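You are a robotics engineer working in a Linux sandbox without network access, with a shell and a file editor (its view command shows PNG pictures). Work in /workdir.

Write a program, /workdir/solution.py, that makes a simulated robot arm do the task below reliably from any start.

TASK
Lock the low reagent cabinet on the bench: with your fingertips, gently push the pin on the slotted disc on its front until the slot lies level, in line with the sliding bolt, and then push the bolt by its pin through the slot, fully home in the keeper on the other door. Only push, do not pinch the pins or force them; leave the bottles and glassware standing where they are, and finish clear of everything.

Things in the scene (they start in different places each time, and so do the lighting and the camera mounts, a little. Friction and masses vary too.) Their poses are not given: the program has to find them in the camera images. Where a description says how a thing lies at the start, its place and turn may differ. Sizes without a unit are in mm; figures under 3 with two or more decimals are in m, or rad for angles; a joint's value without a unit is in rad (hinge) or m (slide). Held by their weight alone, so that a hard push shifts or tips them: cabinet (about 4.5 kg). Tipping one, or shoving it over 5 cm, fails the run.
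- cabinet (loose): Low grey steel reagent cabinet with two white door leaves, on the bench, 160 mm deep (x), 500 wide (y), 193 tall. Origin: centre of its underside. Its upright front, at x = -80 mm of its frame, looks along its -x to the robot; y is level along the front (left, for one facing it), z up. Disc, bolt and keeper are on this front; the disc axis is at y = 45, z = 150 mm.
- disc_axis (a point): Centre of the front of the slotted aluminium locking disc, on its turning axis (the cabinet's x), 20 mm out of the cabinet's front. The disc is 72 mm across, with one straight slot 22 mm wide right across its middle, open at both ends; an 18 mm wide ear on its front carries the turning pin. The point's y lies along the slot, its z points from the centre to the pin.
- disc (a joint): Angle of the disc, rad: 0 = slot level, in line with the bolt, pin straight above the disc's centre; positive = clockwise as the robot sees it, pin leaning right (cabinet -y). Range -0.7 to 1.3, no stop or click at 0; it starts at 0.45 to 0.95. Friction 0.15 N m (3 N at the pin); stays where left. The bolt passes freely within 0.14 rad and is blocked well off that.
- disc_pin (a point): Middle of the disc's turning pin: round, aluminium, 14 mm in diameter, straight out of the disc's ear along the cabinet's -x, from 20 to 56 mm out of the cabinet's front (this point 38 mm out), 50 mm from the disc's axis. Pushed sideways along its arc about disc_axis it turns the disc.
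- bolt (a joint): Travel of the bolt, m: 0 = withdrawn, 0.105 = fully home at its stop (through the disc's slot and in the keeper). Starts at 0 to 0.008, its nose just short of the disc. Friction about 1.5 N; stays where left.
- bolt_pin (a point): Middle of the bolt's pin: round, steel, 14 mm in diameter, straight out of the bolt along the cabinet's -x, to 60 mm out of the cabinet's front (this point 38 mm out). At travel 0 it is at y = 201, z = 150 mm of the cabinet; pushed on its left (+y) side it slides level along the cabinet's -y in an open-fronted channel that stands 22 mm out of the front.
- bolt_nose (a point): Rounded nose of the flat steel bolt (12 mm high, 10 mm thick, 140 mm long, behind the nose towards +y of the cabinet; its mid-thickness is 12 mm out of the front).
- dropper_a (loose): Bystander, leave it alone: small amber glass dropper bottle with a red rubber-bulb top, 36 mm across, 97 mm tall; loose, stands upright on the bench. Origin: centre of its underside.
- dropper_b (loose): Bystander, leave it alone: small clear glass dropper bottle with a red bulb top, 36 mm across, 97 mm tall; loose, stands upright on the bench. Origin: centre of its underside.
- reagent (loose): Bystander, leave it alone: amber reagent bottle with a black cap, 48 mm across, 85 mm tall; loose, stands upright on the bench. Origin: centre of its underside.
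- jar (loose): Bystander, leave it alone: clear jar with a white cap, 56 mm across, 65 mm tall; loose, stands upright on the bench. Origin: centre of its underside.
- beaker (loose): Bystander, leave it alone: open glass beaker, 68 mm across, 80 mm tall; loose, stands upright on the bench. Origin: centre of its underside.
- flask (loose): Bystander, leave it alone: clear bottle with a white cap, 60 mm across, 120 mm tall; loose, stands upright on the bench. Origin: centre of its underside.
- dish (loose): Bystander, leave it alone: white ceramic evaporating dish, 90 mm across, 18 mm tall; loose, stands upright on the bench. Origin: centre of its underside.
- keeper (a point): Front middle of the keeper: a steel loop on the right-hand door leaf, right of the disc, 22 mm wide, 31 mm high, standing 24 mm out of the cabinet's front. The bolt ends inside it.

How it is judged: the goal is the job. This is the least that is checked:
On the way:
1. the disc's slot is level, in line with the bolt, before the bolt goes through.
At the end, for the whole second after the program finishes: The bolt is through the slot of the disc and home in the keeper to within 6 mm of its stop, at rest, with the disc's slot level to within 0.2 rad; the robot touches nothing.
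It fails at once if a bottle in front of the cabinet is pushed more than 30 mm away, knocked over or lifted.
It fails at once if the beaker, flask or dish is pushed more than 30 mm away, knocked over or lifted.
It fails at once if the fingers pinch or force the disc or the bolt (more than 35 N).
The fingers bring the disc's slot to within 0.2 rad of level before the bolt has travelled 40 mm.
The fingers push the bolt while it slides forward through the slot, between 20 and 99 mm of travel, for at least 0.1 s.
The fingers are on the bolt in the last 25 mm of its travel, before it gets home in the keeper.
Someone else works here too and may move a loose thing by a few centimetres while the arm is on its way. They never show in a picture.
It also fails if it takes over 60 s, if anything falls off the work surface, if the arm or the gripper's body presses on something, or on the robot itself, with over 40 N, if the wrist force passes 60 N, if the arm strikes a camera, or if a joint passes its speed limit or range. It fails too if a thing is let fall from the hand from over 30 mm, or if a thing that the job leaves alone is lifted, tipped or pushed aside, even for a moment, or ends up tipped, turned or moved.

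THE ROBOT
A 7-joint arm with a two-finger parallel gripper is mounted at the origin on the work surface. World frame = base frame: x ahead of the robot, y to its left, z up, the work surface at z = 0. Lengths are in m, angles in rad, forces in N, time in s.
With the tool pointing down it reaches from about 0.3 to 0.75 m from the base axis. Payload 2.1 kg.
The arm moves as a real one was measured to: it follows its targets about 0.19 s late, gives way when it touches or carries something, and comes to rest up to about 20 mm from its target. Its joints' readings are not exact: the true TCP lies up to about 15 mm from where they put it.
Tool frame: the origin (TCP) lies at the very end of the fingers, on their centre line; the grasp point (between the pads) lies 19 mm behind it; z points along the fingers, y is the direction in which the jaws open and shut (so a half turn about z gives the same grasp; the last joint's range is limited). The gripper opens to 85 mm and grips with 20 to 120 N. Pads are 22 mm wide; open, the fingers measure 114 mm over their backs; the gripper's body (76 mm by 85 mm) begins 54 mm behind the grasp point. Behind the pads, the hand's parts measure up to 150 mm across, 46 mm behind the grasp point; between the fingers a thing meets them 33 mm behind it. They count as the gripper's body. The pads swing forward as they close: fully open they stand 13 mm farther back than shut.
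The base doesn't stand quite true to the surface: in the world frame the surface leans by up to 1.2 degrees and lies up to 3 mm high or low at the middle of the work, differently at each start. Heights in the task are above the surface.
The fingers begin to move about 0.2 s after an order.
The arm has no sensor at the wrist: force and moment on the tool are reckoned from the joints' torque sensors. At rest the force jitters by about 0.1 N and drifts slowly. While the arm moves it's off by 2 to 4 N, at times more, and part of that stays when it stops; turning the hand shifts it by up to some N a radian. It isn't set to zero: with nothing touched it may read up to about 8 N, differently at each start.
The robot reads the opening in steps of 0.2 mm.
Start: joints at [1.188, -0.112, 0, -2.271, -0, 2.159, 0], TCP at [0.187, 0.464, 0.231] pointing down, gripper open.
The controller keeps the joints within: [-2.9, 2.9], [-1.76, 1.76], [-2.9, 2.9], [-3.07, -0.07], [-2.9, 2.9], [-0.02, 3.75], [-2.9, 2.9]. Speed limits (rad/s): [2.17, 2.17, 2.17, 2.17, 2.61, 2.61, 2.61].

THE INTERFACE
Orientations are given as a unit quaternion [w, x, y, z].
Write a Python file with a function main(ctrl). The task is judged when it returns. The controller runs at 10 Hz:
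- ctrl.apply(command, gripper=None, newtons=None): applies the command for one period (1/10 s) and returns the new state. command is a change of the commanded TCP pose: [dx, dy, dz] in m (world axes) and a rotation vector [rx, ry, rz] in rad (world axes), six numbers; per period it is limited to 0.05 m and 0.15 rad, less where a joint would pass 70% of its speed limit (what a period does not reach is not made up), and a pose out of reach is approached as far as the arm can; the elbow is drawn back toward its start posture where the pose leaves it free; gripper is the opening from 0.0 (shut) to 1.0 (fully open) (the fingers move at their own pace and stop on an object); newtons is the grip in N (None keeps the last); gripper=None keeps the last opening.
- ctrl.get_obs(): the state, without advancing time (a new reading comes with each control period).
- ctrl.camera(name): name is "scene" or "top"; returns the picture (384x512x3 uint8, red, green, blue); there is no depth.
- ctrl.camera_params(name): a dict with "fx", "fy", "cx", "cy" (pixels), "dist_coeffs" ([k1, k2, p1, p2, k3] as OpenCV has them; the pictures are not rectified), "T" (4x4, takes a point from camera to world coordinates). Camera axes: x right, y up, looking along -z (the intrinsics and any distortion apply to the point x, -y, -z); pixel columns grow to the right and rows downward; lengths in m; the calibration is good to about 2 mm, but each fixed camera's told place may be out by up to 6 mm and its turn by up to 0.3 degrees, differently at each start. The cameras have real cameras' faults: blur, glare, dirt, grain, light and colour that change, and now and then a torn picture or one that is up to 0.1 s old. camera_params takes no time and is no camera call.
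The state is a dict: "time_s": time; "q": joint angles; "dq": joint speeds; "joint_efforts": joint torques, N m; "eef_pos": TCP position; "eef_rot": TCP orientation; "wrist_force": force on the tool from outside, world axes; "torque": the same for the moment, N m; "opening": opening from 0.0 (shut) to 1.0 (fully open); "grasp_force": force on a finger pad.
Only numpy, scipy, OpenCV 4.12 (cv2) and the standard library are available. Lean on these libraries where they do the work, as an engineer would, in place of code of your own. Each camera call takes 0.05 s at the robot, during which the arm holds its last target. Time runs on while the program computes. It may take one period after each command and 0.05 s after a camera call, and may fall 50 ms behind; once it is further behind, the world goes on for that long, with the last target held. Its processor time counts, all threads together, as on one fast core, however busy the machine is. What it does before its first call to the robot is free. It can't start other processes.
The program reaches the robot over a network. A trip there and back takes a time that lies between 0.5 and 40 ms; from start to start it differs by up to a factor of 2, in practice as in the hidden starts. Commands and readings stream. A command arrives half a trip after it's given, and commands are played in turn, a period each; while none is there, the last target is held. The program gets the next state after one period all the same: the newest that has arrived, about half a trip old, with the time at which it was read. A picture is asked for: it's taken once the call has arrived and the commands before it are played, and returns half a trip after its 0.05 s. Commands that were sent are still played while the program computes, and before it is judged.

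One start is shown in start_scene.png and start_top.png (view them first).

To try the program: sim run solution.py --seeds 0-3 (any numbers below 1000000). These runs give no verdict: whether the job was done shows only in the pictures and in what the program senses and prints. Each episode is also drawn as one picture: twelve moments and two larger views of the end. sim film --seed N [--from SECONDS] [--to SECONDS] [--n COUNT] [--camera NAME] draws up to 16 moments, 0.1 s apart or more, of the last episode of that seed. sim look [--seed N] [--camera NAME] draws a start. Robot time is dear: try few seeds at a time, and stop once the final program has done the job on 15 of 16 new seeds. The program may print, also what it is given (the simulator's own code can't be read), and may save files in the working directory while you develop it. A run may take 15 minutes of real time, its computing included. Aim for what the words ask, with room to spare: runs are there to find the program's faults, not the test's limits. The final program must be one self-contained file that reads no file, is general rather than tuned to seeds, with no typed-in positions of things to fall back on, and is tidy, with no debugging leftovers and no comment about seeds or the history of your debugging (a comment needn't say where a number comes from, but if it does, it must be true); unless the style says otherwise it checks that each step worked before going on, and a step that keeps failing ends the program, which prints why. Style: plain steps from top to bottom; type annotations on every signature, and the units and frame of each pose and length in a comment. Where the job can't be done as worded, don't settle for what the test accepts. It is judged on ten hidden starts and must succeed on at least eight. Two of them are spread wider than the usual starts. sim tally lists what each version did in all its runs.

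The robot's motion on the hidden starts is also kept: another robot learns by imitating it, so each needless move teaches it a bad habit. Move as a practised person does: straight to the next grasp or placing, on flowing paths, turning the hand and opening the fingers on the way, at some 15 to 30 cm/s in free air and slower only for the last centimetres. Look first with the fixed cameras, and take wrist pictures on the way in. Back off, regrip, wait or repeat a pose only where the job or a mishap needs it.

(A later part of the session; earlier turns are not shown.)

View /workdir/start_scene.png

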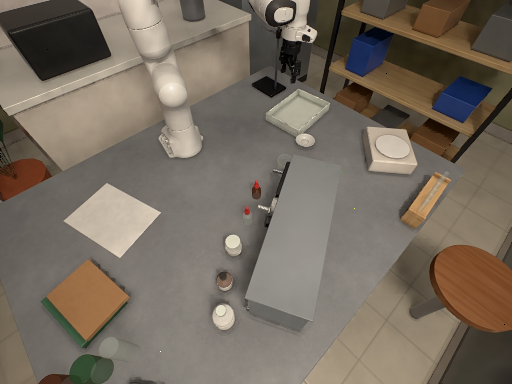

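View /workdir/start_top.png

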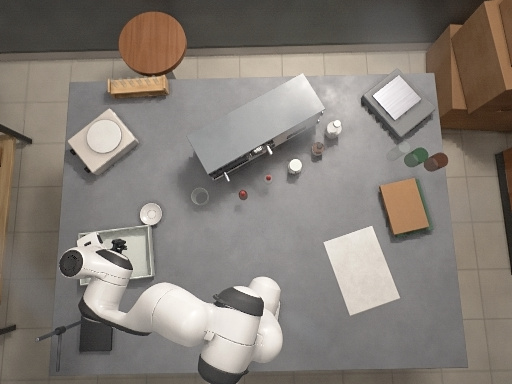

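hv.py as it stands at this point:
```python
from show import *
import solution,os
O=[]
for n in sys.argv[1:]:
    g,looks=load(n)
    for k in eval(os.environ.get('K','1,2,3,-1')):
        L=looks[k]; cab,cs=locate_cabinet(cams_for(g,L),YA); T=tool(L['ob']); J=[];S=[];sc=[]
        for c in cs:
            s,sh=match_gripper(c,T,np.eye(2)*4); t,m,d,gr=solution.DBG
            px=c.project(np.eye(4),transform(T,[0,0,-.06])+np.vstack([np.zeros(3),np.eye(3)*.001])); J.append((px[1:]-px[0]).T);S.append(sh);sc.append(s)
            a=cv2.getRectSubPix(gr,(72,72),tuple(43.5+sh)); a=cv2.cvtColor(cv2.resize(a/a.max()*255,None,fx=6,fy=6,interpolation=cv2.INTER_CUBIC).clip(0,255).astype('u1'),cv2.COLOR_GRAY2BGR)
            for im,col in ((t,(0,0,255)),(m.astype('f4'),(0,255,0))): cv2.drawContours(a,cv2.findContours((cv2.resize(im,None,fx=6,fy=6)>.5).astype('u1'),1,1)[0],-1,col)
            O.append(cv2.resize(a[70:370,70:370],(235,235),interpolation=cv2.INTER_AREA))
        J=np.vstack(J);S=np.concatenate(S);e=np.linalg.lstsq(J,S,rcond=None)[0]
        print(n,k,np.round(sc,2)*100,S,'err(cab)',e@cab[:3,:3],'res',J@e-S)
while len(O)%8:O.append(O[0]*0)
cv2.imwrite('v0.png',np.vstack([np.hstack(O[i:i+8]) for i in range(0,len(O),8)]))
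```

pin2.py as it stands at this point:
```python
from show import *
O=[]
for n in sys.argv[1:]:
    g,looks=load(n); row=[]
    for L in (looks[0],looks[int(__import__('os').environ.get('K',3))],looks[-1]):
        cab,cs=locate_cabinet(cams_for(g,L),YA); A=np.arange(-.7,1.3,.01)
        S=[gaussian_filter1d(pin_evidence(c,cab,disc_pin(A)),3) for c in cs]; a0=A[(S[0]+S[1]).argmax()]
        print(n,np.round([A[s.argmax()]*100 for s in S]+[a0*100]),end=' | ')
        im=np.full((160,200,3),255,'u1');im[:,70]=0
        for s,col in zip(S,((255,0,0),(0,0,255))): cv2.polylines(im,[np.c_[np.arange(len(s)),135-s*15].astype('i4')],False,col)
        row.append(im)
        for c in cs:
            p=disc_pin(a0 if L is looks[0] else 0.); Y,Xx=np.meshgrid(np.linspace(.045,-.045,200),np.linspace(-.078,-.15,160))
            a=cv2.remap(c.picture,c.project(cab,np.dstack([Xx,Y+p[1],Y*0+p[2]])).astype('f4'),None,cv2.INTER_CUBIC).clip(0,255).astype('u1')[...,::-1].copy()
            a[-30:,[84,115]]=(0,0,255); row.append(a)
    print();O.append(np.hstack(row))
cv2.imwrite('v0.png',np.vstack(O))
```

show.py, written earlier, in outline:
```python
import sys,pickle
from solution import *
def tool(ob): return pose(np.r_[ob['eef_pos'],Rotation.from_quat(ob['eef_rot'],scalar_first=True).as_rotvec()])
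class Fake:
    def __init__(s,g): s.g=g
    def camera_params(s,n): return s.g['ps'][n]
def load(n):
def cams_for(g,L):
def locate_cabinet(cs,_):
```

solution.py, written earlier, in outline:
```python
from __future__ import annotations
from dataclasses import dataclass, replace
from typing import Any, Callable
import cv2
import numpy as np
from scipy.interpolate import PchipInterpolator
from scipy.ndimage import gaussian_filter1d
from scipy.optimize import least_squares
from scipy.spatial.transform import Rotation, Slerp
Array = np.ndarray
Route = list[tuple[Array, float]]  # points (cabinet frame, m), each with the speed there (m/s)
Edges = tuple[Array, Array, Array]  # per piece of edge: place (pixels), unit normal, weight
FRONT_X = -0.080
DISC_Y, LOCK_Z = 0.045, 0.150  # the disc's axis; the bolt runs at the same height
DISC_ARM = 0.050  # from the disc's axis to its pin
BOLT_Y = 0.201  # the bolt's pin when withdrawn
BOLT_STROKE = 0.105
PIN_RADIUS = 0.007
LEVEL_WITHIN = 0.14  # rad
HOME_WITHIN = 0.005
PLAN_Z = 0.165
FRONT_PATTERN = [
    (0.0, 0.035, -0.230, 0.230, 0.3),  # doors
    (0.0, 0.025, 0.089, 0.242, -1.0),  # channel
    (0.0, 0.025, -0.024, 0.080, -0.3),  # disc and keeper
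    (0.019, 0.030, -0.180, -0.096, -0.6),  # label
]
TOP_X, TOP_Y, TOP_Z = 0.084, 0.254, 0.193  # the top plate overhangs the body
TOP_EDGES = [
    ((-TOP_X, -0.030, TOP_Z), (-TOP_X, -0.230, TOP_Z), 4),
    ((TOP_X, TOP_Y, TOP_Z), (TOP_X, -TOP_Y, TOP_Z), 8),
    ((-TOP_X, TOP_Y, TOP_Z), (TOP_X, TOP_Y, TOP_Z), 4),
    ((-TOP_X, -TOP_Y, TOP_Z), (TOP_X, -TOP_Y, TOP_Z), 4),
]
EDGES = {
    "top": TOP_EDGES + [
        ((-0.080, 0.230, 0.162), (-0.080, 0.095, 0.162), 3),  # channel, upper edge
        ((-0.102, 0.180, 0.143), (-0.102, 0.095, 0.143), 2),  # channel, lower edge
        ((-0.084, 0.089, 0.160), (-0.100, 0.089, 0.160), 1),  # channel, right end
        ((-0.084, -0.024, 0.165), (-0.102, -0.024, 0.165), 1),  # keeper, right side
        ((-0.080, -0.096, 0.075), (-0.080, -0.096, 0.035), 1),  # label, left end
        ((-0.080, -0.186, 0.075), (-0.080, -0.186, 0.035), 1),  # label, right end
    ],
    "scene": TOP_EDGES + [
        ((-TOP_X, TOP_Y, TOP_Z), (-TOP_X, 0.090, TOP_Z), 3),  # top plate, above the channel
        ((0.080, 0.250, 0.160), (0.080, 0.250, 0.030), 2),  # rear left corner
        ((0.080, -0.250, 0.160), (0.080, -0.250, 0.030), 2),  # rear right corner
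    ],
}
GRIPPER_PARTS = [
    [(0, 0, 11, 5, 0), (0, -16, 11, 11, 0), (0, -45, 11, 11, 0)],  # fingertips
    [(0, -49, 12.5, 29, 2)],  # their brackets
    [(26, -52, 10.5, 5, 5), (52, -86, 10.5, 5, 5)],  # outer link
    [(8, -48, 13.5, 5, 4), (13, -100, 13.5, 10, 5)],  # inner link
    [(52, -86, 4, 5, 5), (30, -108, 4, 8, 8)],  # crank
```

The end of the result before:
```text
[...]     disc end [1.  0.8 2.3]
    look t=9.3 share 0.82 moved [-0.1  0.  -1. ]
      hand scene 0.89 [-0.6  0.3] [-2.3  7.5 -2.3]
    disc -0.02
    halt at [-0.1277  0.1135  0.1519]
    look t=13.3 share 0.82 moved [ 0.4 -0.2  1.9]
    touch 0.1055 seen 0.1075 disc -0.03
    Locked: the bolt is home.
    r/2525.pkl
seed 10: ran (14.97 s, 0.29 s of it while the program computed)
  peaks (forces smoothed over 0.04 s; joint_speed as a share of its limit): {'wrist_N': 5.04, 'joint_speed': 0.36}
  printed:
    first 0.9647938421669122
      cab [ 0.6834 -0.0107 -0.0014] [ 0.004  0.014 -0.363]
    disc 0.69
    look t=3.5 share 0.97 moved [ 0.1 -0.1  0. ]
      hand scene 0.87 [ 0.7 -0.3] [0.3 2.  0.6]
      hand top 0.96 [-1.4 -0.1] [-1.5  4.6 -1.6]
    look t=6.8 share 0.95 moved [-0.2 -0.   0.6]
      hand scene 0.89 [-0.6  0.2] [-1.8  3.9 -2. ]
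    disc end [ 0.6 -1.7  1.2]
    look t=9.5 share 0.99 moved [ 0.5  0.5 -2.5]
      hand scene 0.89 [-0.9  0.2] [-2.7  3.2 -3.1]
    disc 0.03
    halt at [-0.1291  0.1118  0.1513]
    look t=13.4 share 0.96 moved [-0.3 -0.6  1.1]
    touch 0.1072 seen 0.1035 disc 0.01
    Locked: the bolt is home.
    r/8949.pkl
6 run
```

```bash
cd /workdir; K=1 python3 hv.py 7685 9571 7005 0436 2525 8949 5533 1428; cp v0.png v1.png; python3 pin2.py 7685 9571 7005 0436 2525 8949
```

View /workdir/v1.png

View /workdir/v0.png

```text
7685 [51. 47. 48.] | 7685 [-3. -4. -3.] | 7685 [ 0. -4. -2.] | 
9571 [83. 83. 83.] | 9571 [-1. -1. -1.] | 9571 [-3. -2. -2.] | 
7005 [69. 77. 76.] | 7005 [-11.  -4. -10.] | 7005 [-11.  -7. -10.] | 
0436 [91. 80. 81.] | 0436 [-1.  0. -1.] | 0436 [ -1. -15.   1.] | 
2525 [57. 65. 64.] | 2525 [-2. -1. -1.] | 2525 [-4. -3. -3.] | 
8949 [67. 73. 68.] | 8949 [2. 2. 2.] | 8949 [2. 0. 0.] | 
Traceback (most recent call last):
  File "/workdir/hv.py", line 6, in <module>
    for k in eval(os.environ.get('K','1,2,3,-1')):
             ~~~~^^^^^^^^^^^^^^^^^^^^^^^^^^^^^^^^
TypeError: 'int' object is not iterable
```

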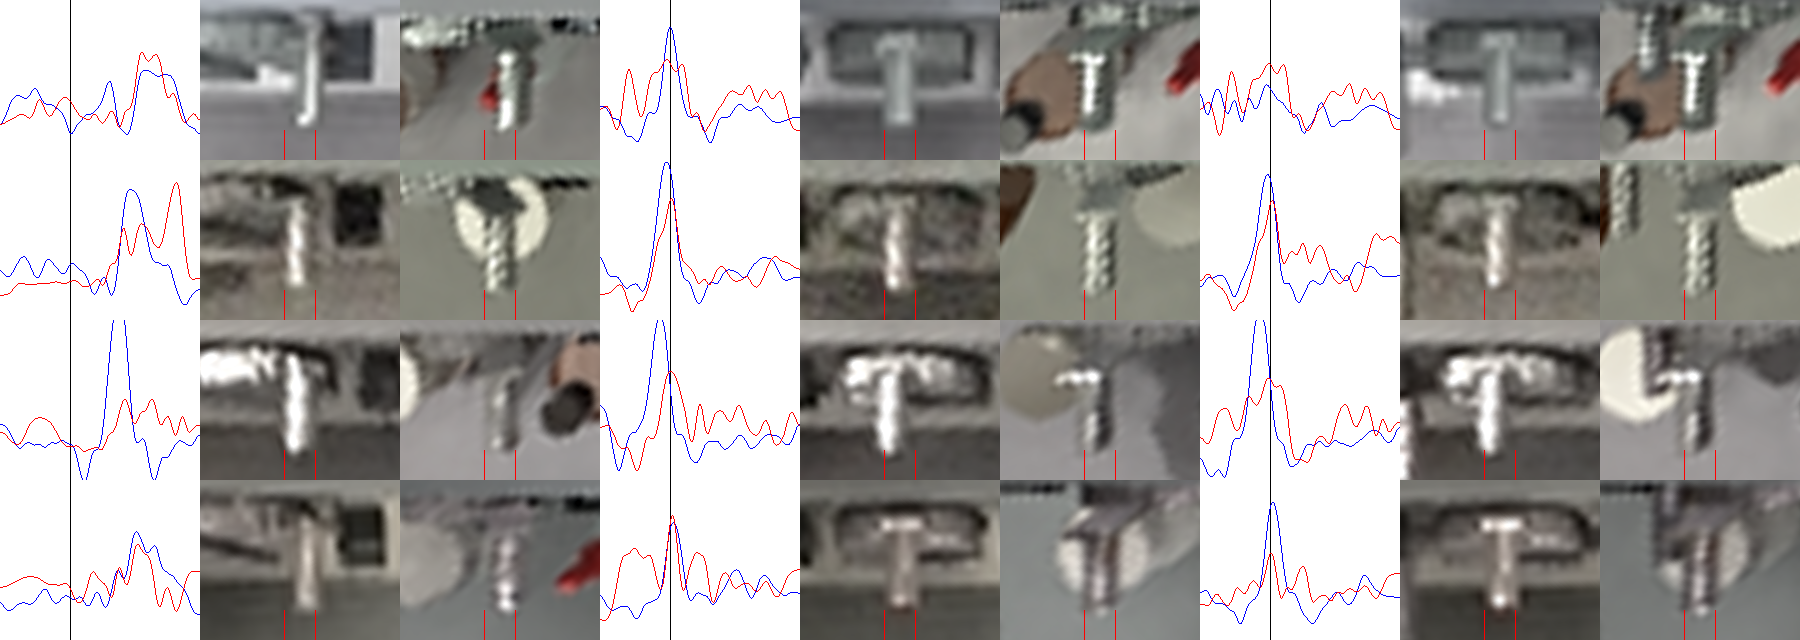

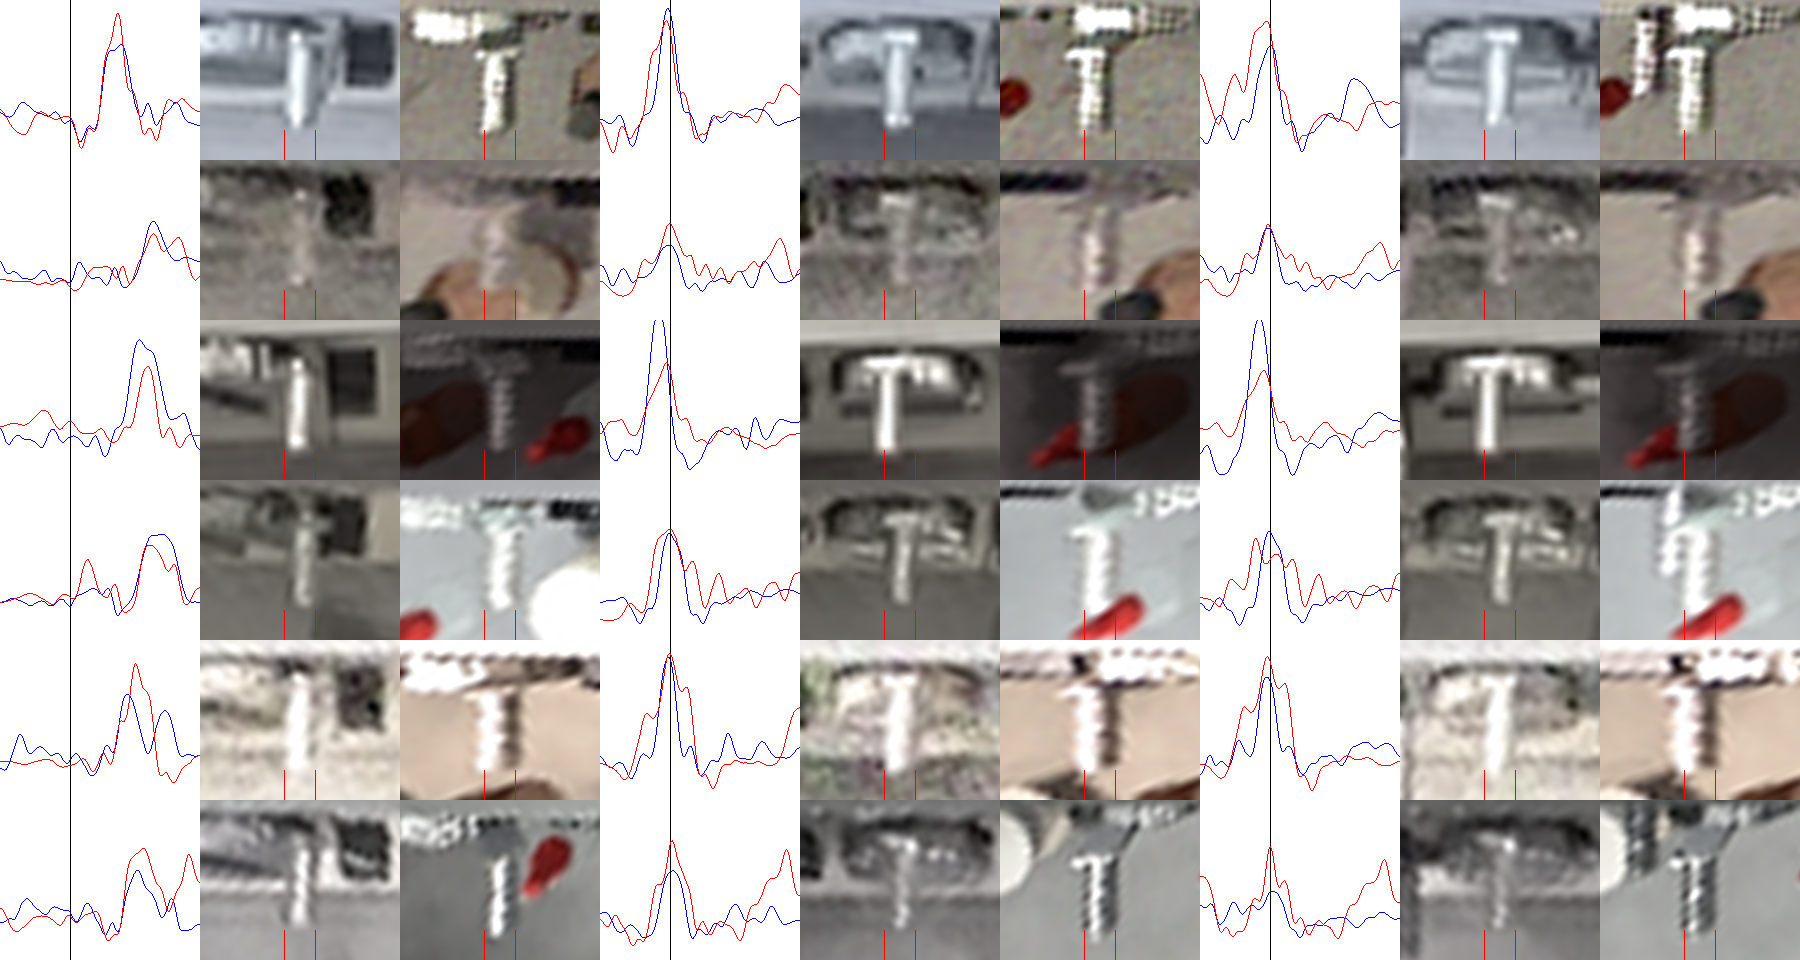

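```bash
cd /workdir; cat > hv2.py <<'E'
from show import *
import solution,os
D=[]
for n in '1228 1675 5533 1428 7685 9571 7005 0436 2525 8949'.split():
    g,looks=load(n); cab,cs=locate_cabinet(cams_for(g,looks[0]),YA)
    for k in (1,-1):
        L=looks[k]; T=tool(L['ob']); cc=[replace(c,picture=L[c.name][0].astype('f4')) for c in cs]
        D.append((n,k,cab,cc,T))
pickle.dump(D,open('d/top.pkl','wb'))
O=[]
for n,k,cab,cc,T in D:
    c=cc[0]; s,sh=match_gripper(c,T,np.eye(2)*3); t,m,d,gr=solution.DBG
    a=cv2.getRectSubPix(gr,(72,72),(43.5,43.5)); a=cv2.cvtColor(cv2.resize(np.sqrt(a/a.max())*255,None,fx=6,fy=6,interpolation=cv2.INTER_CUBIC).clip(0,255).astype('u1'),cv2.COLOR_GRAY2BGR)
    for im,col in ((t,(0,0,255)),): cv2.drawContours(a,cv2.findContours((cv2.resize(im,None,fx=6,fy=6)>.5).astype('u1'),1,1)[0],-1,col,offset=tuple((sh*6).astype(int)))
    a=a[60:360,50:350].copy(); cv2.putText(a,'%s %.2f'%(n,s),(5,290),0,.7,(0,255,0),2); O.append(a)
cv2.imwrite('v0.png',np.vstack([np.hstack(O[i:i+5]) for i in range(0,len(O),5)]))
E
python3 hv2.py
```

View /workdir/v0.png

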